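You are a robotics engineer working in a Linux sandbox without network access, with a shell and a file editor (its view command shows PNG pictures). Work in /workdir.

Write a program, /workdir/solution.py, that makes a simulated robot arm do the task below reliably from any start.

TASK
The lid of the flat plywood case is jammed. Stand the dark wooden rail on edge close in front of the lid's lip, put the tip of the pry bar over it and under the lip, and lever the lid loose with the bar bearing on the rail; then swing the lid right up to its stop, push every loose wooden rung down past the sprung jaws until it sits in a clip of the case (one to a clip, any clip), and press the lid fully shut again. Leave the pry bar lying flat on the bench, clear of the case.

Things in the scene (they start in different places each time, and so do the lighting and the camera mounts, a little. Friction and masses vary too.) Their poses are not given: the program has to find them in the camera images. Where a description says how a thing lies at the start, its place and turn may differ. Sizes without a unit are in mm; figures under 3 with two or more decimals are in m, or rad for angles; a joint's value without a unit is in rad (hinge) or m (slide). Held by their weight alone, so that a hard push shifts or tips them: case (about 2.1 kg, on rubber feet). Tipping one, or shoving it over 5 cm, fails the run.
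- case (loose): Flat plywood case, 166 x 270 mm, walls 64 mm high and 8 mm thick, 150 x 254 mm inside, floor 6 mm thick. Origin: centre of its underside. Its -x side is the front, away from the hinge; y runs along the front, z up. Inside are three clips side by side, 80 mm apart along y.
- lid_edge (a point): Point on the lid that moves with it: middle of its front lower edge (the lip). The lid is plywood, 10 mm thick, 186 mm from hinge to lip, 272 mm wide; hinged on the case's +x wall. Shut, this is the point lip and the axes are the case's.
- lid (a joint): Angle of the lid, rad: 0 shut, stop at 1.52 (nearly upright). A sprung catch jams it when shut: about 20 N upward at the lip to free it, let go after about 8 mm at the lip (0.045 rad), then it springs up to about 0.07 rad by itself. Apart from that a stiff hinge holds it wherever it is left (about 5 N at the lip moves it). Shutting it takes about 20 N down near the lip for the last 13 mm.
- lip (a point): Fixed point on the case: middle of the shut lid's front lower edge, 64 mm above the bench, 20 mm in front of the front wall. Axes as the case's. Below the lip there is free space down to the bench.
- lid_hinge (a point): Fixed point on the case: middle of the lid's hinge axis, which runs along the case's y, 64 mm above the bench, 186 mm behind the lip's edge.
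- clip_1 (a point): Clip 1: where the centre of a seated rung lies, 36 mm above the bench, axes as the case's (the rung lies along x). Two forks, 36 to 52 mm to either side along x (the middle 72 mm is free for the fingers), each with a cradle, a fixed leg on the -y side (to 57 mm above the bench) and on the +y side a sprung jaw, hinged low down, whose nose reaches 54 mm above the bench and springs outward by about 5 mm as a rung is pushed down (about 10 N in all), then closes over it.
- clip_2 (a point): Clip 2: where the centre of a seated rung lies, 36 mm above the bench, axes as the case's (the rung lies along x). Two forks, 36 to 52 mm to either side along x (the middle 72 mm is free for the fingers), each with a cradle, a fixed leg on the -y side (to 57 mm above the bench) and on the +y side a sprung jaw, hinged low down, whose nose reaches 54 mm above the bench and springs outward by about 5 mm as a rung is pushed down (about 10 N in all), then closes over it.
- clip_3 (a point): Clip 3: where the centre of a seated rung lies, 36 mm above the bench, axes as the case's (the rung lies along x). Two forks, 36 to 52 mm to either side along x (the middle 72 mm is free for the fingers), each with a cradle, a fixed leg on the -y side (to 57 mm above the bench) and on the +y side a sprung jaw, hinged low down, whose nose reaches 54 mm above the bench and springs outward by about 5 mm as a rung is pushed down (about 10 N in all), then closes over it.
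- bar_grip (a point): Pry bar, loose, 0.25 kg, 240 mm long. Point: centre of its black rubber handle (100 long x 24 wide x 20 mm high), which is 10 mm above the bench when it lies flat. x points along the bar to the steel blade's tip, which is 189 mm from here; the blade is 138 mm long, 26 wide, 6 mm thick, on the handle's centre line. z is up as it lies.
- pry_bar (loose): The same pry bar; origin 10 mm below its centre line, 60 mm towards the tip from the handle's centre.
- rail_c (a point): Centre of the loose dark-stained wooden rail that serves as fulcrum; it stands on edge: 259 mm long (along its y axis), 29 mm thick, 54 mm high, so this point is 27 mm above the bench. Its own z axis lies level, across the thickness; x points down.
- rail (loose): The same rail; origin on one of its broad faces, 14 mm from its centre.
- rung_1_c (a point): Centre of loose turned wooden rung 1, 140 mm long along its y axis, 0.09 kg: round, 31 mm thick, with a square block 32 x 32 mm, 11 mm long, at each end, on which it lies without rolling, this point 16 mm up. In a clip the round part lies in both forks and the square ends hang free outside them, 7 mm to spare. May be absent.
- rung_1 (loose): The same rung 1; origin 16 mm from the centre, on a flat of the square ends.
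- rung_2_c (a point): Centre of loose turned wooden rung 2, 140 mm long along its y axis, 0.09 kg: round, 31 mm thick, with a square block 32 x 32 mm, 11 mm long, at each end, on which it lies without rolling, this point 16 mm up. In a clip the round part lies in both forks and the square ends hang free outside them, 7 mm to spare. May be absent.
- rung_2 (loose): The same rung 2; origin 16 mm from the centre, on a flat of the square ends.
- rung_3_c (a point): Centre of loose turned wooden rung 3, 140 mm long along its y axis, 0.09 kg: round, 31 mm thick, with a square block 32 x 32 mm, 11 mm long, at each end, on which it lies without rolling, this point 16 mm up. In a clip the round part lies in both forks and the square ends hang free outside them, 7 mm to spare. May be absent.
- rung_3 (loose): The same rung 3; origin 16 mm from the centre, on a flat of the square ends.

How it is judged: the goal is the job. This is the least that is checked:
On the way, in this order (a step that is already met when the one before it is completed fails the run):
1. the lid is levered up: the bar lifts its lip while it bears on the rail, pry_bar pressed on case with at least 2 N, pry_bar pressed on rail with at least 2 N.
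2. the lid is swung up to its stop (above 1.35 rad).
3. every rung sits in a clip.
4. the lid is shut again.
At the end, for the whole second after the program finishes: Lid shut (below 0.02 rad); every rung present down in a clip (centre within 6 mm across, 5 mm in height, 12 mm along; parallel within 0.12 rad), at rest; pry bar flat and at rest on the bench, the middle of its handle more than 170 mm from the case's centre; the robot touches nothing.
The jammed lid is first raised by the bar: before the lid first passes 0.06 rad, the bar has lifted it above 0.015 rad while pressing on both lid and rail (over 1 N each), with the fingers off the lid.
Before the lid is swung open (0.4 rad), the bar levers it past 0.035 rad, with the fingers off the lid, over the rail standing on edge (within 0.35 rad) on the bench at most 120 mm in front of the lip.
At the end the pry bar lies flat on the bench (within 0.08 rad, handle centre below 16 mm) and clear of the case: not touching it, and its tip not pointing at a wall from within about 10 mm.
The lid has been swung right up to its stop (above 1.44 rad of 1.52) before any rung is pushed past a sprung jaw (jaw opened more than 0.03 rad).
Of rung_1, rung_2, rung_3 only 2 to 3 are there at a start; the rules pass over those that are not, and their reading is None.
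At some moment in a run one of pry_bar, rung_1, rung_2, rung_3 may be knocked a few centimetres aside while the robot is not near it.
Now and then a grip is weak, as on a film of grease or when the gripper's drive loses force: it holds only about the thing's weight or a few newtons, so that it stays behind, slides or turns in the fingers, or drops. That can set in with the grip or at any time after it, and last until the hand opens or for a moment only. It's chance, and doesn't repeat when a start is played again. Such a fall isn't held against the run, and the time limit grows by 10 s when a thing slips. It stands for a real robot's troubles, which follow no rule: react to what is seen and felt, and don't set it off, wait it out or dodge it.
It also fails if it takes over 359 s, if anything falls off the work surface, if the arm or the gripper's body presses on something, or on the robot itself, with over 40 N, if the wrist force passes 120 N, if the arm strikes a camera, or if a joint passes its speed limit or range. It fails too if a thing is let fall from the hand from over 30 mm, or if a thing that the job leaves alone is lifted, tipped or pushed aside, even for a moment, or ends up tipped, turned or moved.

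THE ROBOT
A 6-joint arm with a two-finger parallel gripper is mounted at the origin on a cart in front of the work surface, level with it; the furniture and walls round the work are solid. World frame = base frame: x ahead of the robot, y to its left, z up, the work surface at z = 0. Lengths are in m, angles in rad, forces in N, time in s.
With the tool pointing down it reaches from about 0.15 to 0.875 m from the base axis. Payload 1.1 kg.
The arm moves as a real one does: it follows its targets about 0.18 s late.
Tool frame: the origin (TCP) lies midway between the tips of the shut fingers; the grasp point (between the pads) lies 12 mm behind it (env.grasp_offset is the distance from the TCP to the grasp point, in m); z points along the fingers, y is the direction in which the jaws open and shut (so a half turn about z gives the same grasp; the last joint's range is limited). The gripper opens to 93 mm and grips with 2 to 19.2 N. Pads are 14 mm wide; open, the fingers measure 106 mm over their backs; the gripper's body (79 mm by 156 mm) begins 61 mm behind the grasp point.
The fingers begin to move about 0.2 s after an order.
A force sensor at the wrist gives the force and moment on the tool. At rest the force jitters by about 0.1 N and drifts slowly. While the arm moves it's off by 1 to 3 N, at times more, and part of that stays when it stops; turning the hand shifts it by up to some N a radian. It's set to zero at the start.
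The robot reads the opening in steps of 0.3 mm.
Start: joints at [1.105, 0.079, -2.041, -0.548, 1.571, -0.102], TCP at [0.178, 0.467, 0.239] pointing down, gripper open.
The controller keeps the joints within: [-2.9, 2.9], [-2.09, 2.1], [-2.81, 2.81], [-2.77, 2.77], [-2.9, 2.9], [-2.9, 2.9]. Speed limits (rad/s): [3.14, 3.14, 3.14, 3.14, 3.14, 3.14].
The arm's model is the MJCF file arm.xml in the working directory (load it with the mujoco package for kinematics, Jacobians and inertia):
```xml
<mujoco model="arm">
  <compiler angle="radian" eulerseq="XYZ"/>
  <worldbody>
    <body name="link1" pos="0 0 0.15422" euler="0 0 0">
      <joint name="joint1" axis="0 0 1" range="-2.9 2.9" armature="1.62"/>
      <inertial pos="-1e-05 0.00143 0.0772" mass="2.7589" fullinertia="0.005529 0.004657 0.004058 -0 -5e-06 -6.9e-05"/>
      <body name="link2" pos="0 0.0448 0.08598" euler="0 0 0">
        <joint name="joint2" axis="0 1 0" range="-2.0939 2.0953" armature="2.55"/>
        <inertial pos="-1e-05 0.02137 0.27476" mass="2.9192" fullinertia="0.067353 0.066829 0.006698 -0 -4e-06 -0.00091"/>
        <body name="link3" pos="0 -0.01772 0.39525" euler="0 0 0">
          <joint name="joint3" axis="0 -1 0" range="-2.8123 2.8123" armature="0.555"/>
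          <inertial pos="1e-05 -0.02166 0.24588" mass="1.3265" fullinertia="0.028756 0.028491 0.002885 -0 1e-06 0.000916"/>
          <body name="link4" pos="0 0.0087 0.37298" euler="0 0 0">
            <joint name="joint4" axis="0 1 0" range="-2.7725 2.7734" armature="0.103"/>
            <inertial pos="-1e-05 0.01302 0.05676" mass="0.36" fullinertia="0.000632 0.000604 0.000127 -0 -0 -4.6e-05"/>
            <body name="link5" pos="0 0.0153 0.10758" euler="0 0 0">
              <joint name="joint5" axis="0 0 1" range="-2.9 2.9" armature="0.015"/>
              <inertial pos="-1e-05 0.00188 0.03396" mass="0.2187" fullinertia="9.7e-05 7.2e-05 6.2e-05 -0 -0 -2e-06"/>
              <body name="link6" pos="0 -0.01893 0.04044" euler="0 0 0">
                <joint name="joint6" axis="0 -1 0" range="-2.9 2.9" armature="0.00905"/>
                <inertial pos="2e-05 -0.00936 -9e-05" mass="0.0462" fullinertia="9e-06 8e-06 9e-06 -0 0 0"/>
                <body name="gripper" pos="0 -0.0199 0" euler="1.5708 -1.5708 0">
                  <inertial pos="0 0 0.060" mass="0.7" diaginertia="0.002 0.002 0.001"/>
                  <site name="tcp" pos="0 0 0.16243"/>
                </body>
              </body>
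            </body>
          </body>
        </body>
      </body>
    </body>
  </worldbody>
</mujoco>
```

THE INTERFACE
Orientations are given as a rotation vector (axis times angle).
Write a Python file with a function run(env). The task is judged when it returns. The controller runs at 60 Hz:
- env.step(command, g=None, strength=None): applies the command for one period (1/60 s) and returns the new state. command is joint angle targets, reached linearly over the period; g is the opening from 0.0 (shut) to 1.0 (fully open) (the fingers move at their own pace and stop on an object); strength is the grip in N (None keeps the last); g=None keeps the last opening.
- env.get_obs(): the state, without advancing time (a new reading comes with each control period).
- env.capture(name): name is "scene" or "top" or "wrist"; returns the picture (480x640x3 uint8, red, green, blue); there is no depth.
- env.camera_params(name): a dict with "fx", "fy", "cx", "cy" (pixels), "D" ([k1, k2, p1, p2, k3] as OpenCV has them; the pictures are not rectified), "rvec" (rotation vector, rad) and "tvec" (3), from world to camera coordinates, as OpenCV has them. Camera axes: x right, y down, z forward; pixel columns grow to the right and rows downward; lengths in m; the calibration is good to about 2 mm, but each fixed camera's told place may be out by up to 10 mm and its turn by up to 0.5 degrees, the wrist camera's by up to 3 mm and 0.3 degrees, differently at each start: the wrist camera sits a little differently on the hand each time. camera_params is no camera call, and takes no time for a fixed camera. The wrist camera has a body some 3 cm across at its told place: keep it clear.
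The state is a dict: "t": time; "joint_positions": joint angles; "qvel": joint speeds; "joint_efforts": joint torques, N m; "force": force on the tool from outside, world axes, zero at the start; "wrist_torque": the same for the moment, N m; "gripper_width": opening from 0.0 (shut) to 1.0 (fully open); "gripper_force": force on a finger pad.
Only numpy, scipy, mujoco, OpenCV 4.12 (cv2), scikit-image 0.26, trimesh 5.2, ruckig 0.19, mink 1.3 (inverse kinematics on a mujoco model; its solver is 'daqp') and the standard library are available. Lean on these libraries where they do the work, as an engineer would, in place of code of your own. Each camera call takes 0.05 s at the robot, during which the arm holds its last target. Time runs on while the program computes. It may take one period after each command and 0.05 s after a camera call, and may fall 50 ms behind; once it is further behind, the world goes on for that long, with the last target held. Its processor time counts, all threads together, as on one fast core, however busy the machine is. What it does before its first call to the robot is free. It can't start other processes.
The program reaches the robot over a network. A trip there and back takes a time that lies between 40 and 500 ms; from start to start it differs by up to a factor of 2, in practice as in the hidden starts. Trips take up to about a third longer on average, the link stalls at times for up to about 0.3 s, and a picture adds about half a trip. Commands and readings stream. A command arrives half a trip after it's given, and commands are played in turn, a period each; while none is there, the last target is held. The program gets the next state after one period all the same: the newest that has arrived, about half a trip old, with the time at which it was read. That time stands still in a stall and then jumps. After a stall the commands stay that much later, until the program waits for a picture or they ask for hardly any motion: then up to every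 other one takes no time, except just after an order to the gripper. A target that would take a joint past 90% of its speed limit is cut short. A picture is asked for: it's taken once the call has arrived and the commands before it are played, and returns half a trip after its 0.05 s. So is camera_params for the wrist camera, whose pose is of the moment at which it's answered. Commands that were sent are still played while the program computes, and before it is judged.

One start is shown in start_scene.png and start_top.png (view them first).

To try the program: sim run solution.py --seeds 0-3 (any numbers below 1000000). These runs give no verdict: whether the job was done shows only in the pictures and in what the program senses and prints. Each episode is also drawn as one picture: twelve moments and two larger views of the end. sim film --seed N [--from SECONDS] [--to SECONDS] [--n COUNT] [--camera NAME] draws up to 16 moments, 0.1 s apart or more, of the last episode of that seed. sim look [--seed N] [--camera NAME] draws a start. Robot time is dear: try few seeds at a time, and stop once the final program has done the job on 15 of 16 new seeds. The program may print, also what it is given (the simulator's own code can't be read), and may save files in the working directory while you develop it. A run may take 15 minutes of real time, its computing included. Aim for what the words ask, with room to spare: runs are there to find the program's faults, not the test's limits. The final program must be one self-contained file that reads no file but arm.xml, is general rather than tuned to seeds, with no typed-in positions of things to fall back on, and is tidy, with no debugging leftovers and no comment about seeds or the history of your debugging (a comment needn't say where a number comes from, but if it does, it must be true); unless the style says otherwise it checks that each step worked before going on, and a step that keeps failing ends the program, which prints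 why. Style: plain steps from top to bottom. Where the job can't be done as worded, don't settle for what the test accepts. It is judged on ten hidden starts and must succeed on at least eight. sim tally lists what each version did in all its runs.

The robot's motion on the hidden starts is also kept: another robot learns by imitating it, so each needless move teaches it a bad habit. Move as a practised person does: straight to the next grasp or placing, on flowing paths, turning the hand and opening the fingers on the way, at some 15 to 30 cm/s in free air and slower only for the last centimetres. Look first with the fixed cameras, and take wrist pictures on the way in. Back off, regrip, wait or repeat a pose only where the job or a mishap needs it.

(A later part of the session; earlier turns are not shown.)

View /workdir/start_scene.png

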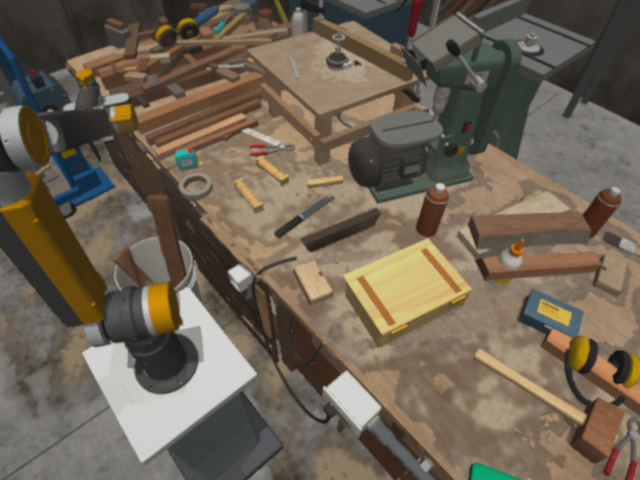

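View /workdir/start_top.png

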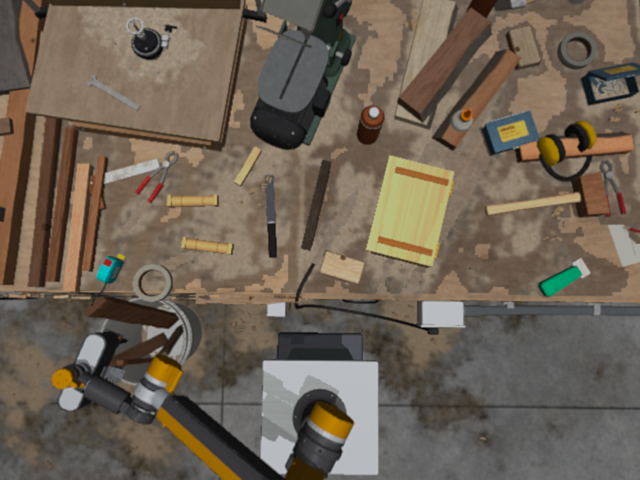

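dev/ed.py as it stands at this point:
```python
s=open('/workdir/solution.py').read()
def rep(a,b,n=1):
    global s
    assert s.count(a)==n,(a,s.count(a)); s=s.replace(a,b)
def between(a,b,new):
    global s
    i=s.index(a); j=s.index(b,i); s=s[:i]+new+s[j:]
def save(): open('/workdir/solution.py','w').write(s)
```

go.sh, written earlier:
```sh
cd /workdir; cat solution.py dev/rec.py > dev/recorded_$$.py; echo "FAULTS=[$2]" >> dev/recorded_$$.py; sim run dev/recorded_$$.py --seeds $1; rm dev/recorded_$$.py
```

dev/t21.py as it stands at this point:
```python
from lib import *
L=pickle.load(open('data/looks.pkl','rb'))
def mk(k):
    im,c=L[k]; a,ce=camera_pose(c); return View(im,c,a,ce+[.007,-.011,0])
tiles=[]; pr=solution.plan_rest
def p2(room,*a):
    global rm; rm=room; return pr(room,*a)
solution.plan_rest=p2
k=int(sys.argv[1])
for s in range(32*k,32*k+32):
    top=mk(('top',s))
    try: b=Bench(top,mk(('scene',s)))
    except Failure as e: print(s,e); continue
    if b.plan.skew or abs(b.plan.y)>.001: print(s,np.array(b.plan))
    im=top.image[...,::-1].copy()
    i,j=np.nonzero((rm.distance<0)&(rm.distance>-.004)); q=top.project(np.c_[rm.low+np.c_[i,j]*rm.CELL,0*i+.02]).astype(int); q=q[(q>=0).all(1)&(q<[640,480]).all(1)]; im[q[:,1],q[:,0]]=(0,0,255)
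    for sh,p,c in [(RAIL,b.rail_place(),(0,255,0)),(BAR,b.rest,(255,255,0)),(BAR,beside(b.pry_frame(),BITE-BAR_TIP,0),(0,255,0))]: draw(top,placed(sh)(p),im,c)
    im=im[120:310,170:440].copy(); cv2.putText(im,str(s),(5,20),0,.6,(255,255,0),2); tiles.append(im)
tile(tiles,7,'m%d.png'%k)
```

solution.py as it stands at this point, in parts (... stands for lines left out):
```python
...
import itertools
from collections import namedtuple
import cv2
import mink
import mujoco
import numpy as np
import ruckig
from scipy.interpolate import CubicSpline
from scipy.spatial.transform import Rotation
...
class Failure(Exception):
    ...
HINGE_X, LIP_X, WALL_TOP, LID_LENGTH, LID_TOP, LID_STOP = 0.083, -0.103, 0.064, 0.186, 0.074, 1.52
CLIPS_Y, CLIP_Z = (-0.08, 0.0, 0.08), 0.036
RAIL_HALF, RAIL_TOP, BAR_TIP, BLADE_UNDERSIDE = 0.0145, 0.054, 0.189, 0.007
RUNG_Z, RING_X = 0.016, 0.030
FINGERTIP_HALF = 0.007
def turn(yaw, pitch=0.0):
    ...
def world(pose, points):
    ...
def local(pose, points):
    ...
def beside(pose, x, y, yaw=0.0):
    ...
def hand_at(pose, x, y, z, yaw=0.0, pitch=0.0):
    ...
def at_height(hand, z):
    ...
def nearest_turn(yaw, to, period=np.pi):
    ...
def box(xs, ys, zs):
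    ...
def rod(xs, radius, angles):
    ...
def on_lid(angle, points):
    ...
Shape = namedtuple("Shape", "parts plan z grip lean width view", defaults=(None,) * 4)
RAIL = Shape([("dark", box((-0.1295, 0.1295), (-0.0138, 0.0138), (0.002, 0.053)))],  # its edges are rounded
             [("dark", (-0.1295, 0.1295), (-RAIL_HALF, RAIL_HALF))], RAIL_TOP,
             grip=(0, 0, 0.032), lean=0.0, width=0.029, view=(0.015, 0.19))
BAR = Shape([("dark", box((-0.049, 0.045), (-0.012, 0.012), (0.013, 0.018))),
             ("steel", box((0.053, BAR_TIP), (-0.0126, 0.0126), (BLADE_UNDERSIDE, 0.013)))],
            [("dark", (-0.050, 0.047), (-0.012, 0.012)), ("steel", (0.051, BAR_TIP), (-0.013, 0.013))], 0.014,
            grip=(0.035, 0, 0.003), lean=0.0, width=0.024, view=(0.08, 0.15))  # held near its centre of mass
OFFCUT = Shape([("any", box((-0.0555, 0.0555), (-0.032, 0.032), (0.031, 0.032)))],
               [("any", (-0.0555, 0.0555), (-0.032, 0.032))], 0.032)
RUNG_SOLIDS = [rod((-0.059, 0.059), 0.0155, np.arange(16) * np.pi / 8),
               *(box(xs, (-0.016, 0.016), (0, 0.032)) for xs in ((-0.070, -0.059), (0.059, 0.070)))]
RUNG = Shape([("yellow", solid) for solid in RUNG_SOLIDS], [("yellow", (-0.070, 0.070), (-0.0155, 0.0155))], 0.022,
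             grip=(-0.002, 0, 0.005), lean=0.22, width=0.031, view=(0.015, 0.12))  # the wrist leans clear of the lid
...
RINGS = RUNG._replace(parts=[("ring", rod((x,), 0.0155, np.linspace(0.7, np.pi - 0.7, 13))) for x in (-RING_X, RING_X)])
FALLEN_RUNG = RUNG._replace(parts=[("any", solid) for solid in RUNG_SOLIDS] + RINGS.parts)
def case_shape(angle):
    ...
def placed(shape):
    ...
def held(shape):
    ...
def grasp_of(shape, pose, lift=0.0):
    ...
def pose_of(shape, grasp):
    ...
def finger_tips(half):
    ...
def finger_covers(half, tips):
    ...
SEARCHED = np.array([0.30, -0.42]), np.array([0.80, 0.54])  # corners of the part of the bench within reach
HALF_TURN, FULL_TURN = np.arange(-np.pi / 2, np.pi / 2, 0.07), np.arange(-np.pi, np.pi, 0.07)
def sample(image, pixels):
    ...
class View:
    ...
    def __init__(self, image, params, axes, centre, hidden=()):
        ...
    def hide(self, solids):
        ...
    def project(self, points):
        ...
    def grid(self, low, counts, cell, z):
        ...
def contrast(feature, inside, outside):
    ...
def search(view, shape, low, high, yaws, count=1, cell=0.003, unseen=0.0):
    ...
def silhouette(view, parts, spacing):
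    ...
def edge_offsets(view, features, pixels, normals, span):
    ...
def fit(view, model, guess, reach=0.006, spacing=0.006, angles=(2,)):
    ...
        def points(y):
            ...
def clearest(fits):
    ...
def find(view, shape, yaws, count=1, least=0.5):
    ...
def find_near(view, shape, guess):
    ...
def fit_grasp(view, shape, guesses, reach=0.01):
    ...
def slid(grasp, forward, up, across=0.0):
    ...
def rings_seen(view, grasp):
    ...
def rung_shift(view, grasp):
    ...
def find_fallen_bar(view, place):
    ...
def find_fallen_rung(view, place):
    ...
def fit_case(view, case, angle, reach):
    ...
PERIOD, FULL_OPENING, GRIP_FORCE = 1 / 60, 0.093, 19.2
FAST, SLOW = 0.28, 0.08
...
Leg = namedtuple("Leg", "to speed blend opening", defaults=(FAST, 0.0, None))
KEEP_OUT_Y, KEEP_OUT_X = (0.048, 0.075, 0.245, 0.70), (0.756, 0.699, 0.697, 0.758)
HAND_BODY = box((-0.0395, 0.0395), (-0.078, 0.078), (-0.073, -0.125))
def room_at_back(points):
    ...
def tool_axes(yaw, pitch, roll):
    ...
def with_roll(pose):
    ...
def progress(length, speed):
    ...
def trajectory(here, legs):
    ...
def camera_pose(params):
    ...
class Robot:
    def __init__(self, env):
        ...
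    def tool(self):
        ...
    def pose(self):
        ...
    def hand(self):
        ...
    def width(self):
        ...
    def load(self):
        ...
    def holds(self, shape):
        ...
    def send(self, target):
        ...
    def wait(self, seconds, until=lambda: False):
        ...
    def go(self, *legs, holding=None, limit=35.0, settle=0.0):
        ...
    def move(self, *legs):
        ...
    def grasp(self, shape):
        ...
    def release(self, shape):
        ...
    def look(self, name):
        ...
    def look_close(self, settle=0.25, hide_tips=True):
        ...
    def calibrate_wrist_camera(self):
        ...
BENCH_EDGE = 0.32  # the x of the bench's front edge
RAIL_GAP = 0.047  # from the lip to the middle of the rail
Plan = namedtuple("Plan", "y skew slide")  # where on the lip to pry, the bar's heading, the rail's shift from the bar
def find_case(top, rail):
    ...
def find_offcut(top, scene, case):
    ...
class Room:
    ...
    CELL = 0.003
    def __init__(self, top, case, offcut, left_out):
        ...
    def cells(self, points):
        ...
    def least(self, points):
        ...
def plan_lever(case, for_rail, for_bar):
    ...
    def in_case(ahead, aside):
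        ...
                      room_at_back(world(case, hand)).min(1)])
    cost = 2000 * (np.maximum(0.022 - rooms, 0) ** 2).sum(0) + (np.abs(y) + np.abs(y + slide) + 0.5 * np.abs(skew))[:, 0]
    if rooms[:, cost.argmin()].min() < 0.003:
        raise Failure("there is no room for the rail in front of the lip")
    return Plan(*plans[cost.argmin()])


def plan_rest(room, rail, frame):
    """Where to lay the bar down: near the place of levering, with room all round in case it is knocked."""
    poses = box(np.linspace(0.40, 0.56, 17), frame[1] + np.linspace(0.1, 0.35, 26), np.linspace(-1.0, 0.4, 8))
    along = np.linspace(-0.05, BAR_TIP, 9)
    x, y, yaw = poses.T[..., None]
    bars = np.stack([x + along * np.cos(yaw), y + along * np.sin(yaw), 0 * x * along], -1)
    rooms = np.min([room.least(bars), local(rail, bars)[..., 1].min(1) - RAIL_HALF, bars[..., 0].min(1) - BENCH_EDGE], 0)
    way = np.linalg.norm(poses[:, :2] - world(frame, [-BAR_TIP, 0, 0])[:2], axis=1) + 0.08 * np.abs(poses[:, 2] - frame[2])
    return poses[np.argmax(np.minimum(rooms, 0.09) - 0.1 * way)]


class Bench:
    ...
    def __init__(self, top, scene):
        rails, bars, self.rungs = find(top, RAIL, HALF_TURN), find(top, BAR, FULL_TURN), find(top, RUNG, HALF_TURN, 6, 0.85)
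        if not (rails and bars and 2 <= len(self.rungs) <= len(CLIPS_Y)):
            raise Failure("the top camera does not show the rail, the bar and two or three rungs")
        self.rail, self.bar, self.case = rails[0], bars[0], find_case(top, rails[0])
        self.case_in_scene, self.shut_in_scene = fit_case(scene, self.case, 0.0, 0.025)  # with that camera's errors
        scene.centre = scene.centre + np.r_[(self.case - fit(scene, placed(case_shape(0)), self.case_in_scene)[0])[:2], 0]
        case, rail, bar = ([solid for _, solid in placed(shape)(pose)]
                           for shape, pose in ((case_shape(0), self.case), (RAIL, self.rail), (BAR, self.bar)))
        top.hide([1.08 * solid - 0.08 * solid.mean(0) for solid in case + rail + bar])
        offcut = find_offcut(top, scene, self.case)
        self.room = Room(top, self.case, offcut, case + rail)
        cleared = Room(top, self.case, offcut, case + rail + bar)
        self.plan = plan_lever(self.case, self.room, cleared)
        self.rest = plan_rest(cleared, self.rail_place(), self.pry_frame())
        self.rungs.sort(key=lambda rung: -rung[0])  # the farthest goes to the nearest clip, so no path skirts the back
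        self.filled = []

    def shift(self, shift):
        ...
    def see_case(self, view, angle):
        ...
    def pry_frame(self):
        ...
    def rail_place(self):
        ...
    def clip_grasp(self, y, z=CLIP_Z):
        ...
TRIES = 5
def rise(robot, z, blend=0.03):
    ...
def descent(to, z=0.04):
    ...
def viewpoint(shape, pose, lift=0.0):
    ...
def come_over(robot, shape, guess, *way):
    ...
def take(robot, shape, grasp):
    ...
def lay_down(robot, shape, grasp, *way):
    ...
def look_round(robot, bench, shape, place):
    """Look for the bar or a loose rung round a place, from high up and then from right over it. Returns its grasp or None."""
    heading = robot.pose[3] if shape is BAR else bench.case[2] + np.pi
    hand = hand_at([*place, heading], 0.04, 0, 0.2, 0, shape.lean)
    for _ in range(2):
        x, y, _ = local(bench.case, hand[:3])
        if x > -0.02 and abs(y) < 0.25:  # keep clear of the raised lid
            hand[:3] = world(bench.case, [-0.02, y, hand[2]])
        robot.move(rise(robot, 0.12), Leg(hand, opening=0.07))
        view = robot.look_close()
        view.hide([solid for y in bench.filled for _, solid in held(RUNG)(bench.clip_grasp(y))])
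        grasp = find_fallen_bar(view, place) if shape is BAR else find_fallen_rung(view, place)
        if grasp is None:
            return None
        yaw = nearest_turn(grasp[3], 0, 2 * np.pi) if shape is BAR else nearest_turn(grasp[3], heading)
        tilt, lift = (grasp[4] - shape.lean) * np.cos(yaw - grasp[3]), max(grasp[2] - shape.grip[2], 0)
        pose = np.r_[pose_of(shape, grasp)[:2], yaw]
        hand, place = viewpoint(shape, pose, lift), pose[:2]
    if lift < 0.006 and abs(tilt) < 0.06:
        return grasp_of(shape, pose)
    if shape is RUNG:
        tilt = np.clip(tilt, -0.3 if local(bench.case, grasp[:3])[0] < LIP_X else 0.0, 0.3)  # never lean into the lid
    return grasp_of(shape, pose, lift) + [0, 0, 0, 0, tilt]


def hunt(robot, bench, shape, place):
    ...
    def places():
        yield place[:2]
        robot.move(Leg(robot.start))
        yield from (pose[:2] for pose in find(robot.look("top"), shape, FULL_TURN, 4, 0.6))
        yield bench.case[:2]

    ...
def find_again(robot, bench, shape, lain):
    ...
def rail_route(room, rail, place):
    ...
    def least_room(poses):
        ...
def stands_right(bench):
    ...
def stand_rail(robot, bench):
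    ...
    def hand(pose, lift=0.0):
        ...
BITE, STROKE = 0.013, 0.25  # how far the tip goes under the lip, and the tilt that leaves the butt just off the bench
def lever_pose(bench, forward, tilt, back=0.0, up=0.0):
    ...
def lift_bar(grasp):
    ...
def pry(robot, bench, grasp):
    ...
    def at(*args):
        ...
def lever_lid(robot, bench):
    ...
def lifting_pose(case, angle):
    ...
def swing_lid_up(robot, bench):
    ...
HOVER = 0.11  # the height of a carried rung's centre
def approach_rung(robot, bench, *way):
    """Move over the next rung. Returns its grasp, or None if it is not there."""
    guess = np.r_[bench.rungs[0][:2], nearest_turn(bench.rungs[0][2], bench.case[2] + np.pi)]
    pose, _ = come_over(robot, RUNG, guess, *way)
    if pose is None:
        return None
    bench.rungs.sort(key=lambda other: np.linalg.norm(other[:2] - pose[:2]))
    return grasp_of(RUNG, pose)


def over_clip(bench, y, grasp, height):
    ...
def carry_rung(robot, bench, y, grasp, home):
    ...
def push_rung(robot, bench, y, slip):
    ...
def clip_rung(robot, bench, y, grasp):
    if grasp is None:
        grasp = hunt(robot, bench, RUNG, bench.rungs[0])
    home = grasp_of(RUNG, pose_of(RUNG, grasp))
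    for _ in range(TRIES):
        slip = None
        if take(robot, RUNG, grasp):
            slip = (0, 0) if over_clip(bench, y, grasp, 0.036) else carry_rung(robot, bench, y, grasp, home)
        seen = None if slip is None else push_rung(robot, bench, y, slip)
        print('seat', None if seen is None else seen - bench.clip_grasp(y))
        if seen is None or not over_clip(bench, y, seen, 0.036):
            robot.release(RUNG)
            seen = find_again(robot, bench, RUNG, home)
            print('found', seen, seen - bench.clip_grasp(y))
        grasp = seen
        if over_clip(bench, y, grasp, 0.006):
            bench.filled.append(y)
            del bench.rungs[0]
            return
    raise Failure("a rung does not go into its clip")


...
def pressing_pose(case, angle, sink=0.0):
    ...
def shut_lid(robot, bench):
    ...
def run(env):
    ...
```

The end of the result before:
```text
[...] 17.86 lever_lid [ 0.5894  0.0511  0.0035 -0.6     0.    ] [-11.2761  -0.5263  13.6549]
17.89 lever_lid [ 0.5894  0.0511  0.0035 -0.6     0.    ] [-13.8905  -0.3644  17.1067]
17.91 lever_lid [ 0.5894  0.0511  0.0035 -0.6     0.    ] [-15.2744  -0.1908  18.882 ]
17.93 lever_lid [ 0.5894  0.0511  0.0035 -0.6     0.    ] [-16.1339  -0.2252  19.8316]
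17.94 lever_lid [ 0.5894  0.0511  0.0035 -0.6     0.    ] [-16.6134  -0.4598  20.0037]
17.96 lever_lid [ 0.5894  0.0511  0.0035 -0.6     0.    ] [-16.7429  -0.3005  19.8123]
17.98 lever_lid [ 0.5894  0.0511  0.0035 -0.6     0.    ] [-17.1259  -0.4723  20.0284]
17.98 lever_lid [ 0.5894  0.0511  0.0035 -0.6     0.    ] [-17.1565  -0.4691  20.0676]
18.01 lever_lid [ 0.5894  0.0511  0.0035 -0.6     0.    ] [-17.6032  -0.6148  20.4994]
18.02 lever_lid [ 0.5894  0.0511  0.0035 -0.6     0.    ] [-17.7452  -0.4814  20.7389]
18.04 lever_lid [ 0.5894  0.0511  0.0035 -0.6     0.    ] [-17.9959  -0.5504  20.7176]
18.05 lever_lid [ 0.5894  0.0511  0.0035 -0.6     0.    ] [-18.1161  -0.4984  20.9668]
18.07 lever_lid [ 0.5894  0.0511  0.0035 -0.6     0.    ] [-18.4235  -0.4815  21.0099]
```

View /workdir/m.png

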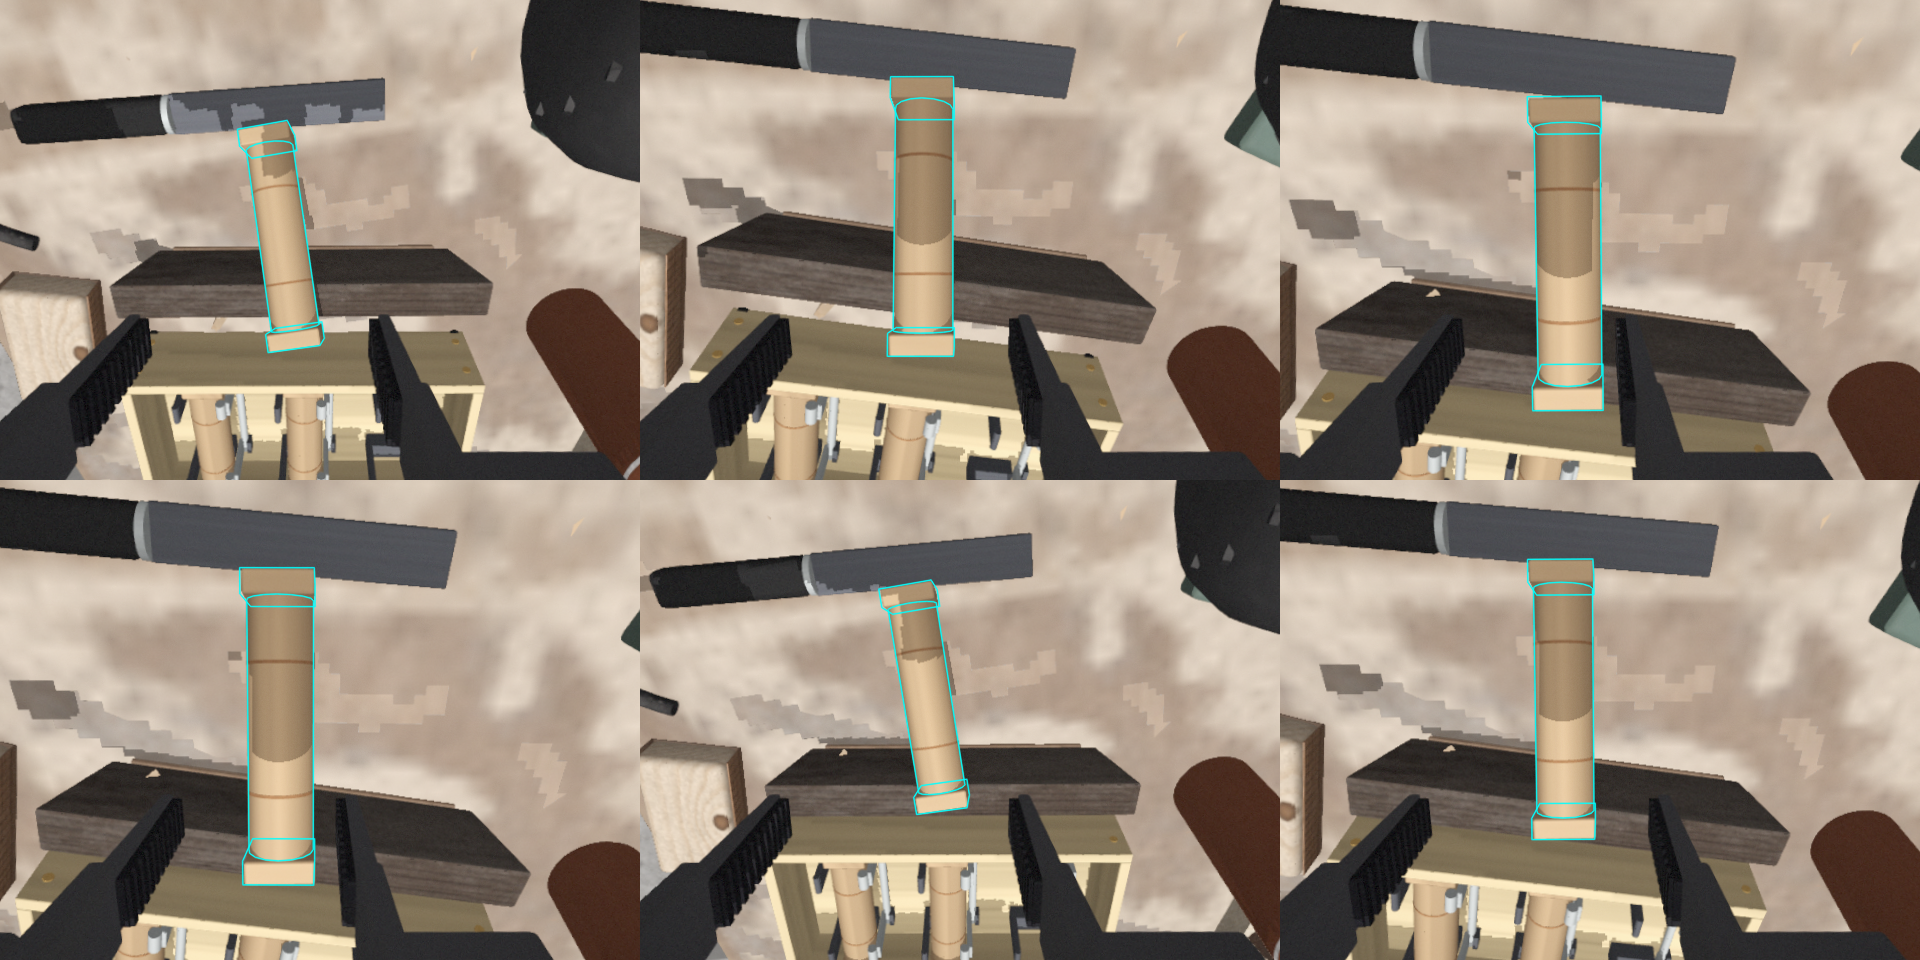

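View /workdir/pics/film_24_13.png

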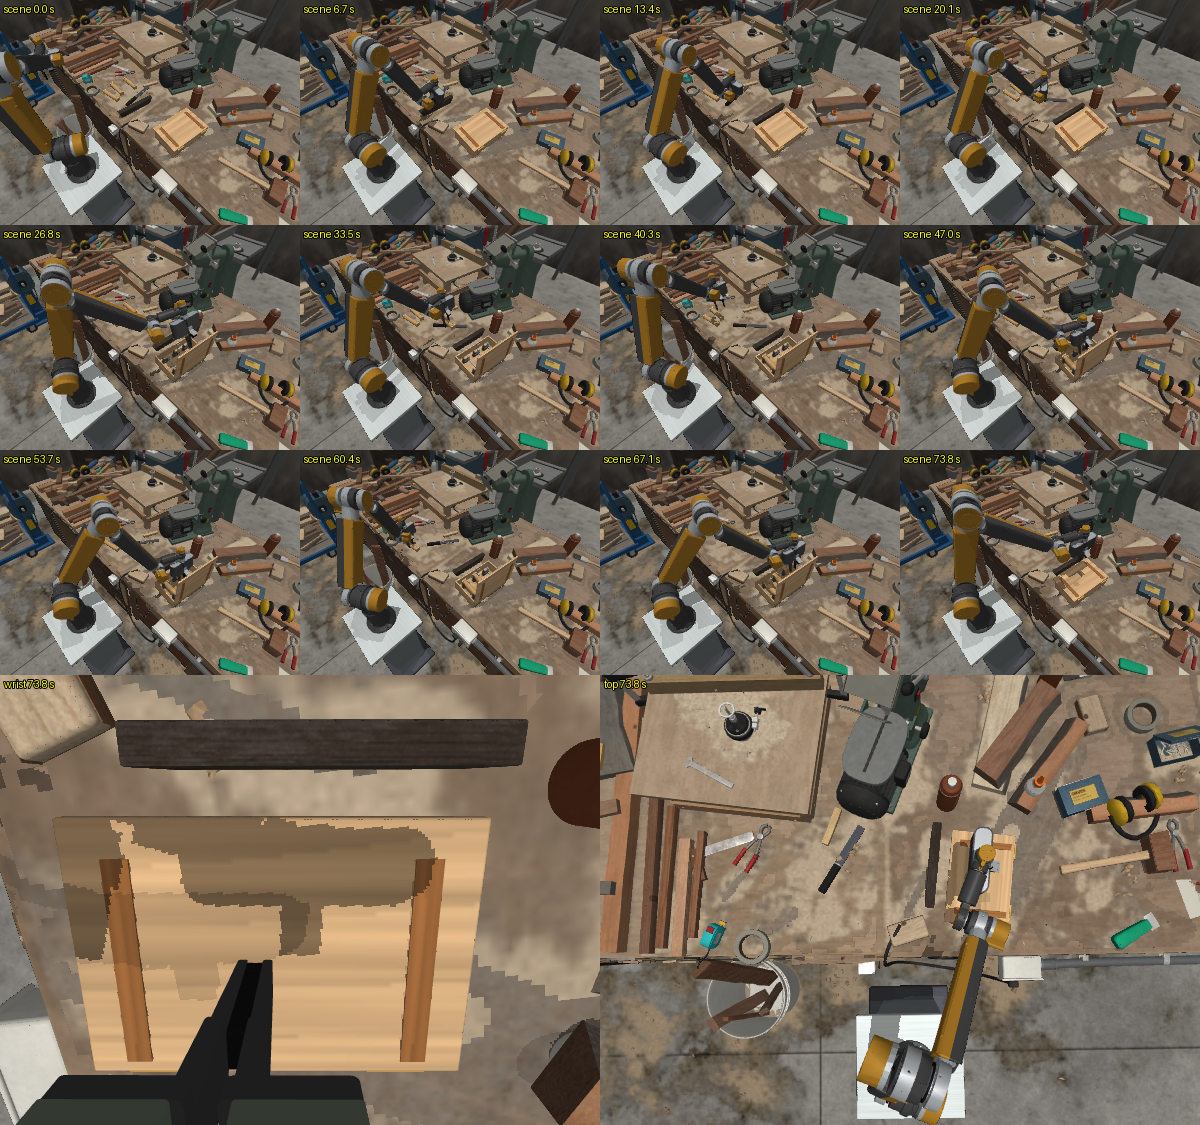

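```bash
cd /workdir && python - <<'E'
import sys; sys.path.insert(0,'dev')
from ed import *
rep("def plan_rest(room, rail, frame):","def plan_rest(room, case, rail, frame):")
rep("""    rooms = np.min([room.least(bars), local(rail, bars)[..., 1].min(1) - RAIL_HALF, bars[..., 0].min(1) - BENCH_EDGE], 0)
""","""    rooms = np.min([room.least(bars), bars[..., 0].min(1) - BENCH_EDGE, np.linalg.norm(poses[:, :2] - case[:2], axis=1) - 0.17,
                    2 * (local(rail, bars)[..., 1].min(1) - RAIL_HALF)], 0)
""")
rep("np.minimum(rooms, 0.09) - 0.1 * way","np.minimum(rooms, 0.13) - 0.1 * way")
rep("plan_rest(cleared, self.rail_place()","plan_rest(cleared, self.case, self.rail_place()")
rep("        self.filled = []\n","        self.filled, self.spare = [], self.rungs[0]  # the clips that hold a rung, and a free place to put a rung back\n")
rep("if local(bench.case, grasp[:3])[0] < LIP_X else 0.0, 0.3)","if local(bench.case, grasp[:3])[0] < LIP_X else 0.0, 0.6)")
rep("""        yield from (pose[:2] for pose in find(robot.look("top"), shape, FULL_TURN, 4, 0.6))
""","""        spots = [pose[:2] for pose in find(robot.look("top"), shape, FULL_TURN, 4, 0.6)]
        yield from sorted(spots, key=lambda spot: np.linalg.norm(spot - place[:2]))
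""")
rep("""    bench.rungs.sort(key=lambda other: np.linalg.norm(other[:2] - pose[:2]))
""","""    bench.rungs.sort(key=lambda other: np.linalg.norm(other[:2] - pose[:2]))
    bench.spare = pose
""")
rep("    home = grasp_of(RUNG, pose_of(RUNG, grasp))\n","    home = grasp_of(RUNG, bench.spare)\n")
rep("self.filled, self.spare = [], self.rungs[0]  #","self.filled, self.spare = [], None  #")
rep("""    guess = np.r_[bench.rungs[0][:2], nearest_turn(bench.rungs[0][2], bench.case[2] + np.pi)]
    pose, _ = come_over(robot, RUNG, guess, *way)
""","""    bench.spare = np.r_[bench.rungs[0][:2], nearest_turn(bench.rungs[0][2], bench.case[2] + np.pi)]
    pose, _ = come_over(robot, RUNG, bench.spare, *way)
""")
save()
E
sed -i 's/solution.plan_rest=p2/solution.plan_rest=p2/' dev/t21.py
python dev/t21.py 0 >/dev/null &
sh dev/go.sh 12 "('carry_rung',2,'-0.20','drop')" > o2.txt 2>&1 &
sh dev/go.sh 14 "('carry_rung',1,'-0.16','drop')" > o3.txt 2>&1 &
wait; tail -n 60 o2.txt o3.txt;  sim tally | tail -3
```

View /workdir/m0.png

```text
==> o2.txt <==
seed 12: ran (81.91 s, 0.72 s of it while the program computed)
  peaks (forces smoothed over 0.04 s; joint_speed as a share of its limit): {'wrist_N': 23.29, 'joint_speed': 0.54}
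  printed:
    1.2 Plan(y=np.float64(-0.03), skew=np.float64(0.0), slide=np.float64(0.030000000000000013)) [ 0.5701 -0.1834 -1.7341] 3
    9.2 case [-0.0013  0.0002 -0.0039] 1.0
    15.2 bar slip [-0.0004 -0.0022 -0.0327]
    20.7 bar laid 0.9118029340549751
    20.9 lid 0.08838831794122505
    29.3 lid 1.5185185031527553
    34.2 rung slip [ 0.     -0.0002  0.0002]
    34.2 case [ 0.0002 -0.0019  0.0077] 1.0
    36.5 seat [ 0.0009 -0.0007  0.0004  0.      0.    ]
    43.1 INJECT carry_rung drop
    44.1 seat None
    55.6 found [ 0.5545 -0.0004  0.0411  1.6212  0.8134] [-0.0129  0.1935  0.0161  0.2171  0.5934]
    59.3 rung slip [-0.0006  0.0002  0.0004]
    59.3 case [-0.0002  0.0019 -0.0007] 1.0
    61.5 seat [0.0005 0.0008 0.0003 0.     0.    ]
    72.3 rung slip [ 0.001  -0.0006  0.0002]
    72.3 case [ 0.0013 -0.0009 -0.0005] 1.0
    74.5 seat [ 0.0002 -0.0005 -0.      0.      0.    ]
    79.1 pressed 0.07373457240488399 [-8.1389  0.5498  9.7888]
    80.4 lid 0.001087390922524738
    80.4 Done: 3 rungs are clipped in and the lid is shut.
    saved runs/50785.pkl
seed 12 drawn, picture: /workdir/pics/film_25_12.png
1 run

==> o3.txt <==
seed 14: ran (83.33 s, 1.07 s of it while the program computed)
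  peaks (forces smoothed over 0.04 s; joint_speed as a share of its limit): {'wrist_N': 106.02, 'joint_speed': 0.89}
  printed:
    1.2 Plan(y=np.float64(0.0), skew=np.float64(0.0), slide=np.float64(0.07000000000000002)) [ 0.546  -0.1997 -1.3849] 2
    8.1 rail [-0.      0.0002  0.0011] 0.992985181455259
    8.1 case [-0.0027  0.0006 -0.0099] 1.0
    14.4 bar slip [-0.0008 -0.0026 -0.0391]
    19.8 bar laid 0.9015664856388883
    20.0 lid 0.06978095381714869
    28.7 lid 1.5042147627187636
    32.5 INJECT carry_rung drop
    33.5 seat None
    37.3 found [ 0.4866 -0.0986  0.0214  0.1863  0.4546] [ 0.0178  0.1295 -0.0036 -1.5678  0.2346]
    38.3 seat None
    42.5 found [ 0.4927 -0.1237  0.005   3.2942  0.22  ] [ 0.0239  0.1045 -0.02    1.5401  0.    ]
    43.5 seat None
    47.7 found [ 0.4924 -0.1232  0.005   3.2945  0.22  ] [ 0.0236  0.1049 -0.02    1.5404  0.    ]
    48.8 seat None
    59.4 found [ 0.4582 -0.1031  0.005   0.3829  0.22  ] [-0.0106  0.125  -0.02   -1.3713  0.    ]
    63.1 rung slip [ 0.0008 -0.0001  0.0002]
    63.1 case [ 0.004  -0.0023 -0.015 ] 0.9833419455014742
    65.3 seat [ 0.0008 -0.001   0.0003  0.      0.    ]
    73.8 rung slip [-0.0005 -0.0003  0.0002]
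    73.8 case [-0.0009 -0.0006 -0.005 ] 0.9709053802490235
    75.9 seat [ 0.0008 -0.0005  0.0003  0.      0.    ]
    80.5 pressed 0.07373552211823839 [-7.3682  0.4596 10.4659]
    81.8 lid -0.005251030427723766
    81.8 Done: 2 rungs are clipped in and the lid is shut.
    saved runs/50521.pkl
seed 14 drawn, picture: /workdir/pics/film_26_14.png
1 run
version 20, dev/recorded_6878.py: 1 runs, on seeds 14; peak wrist force 106 N, highest fall 22 mm, largest shift of a thing to be left alone 11 mm
version 21, dev/recorded_6877.py: 1 runs, on seeds 12; peak wrist force 23 N, highest fall 29 mm, largest shift of a thing to be left alone 0 mm
The program as it stands hasn't run.
```

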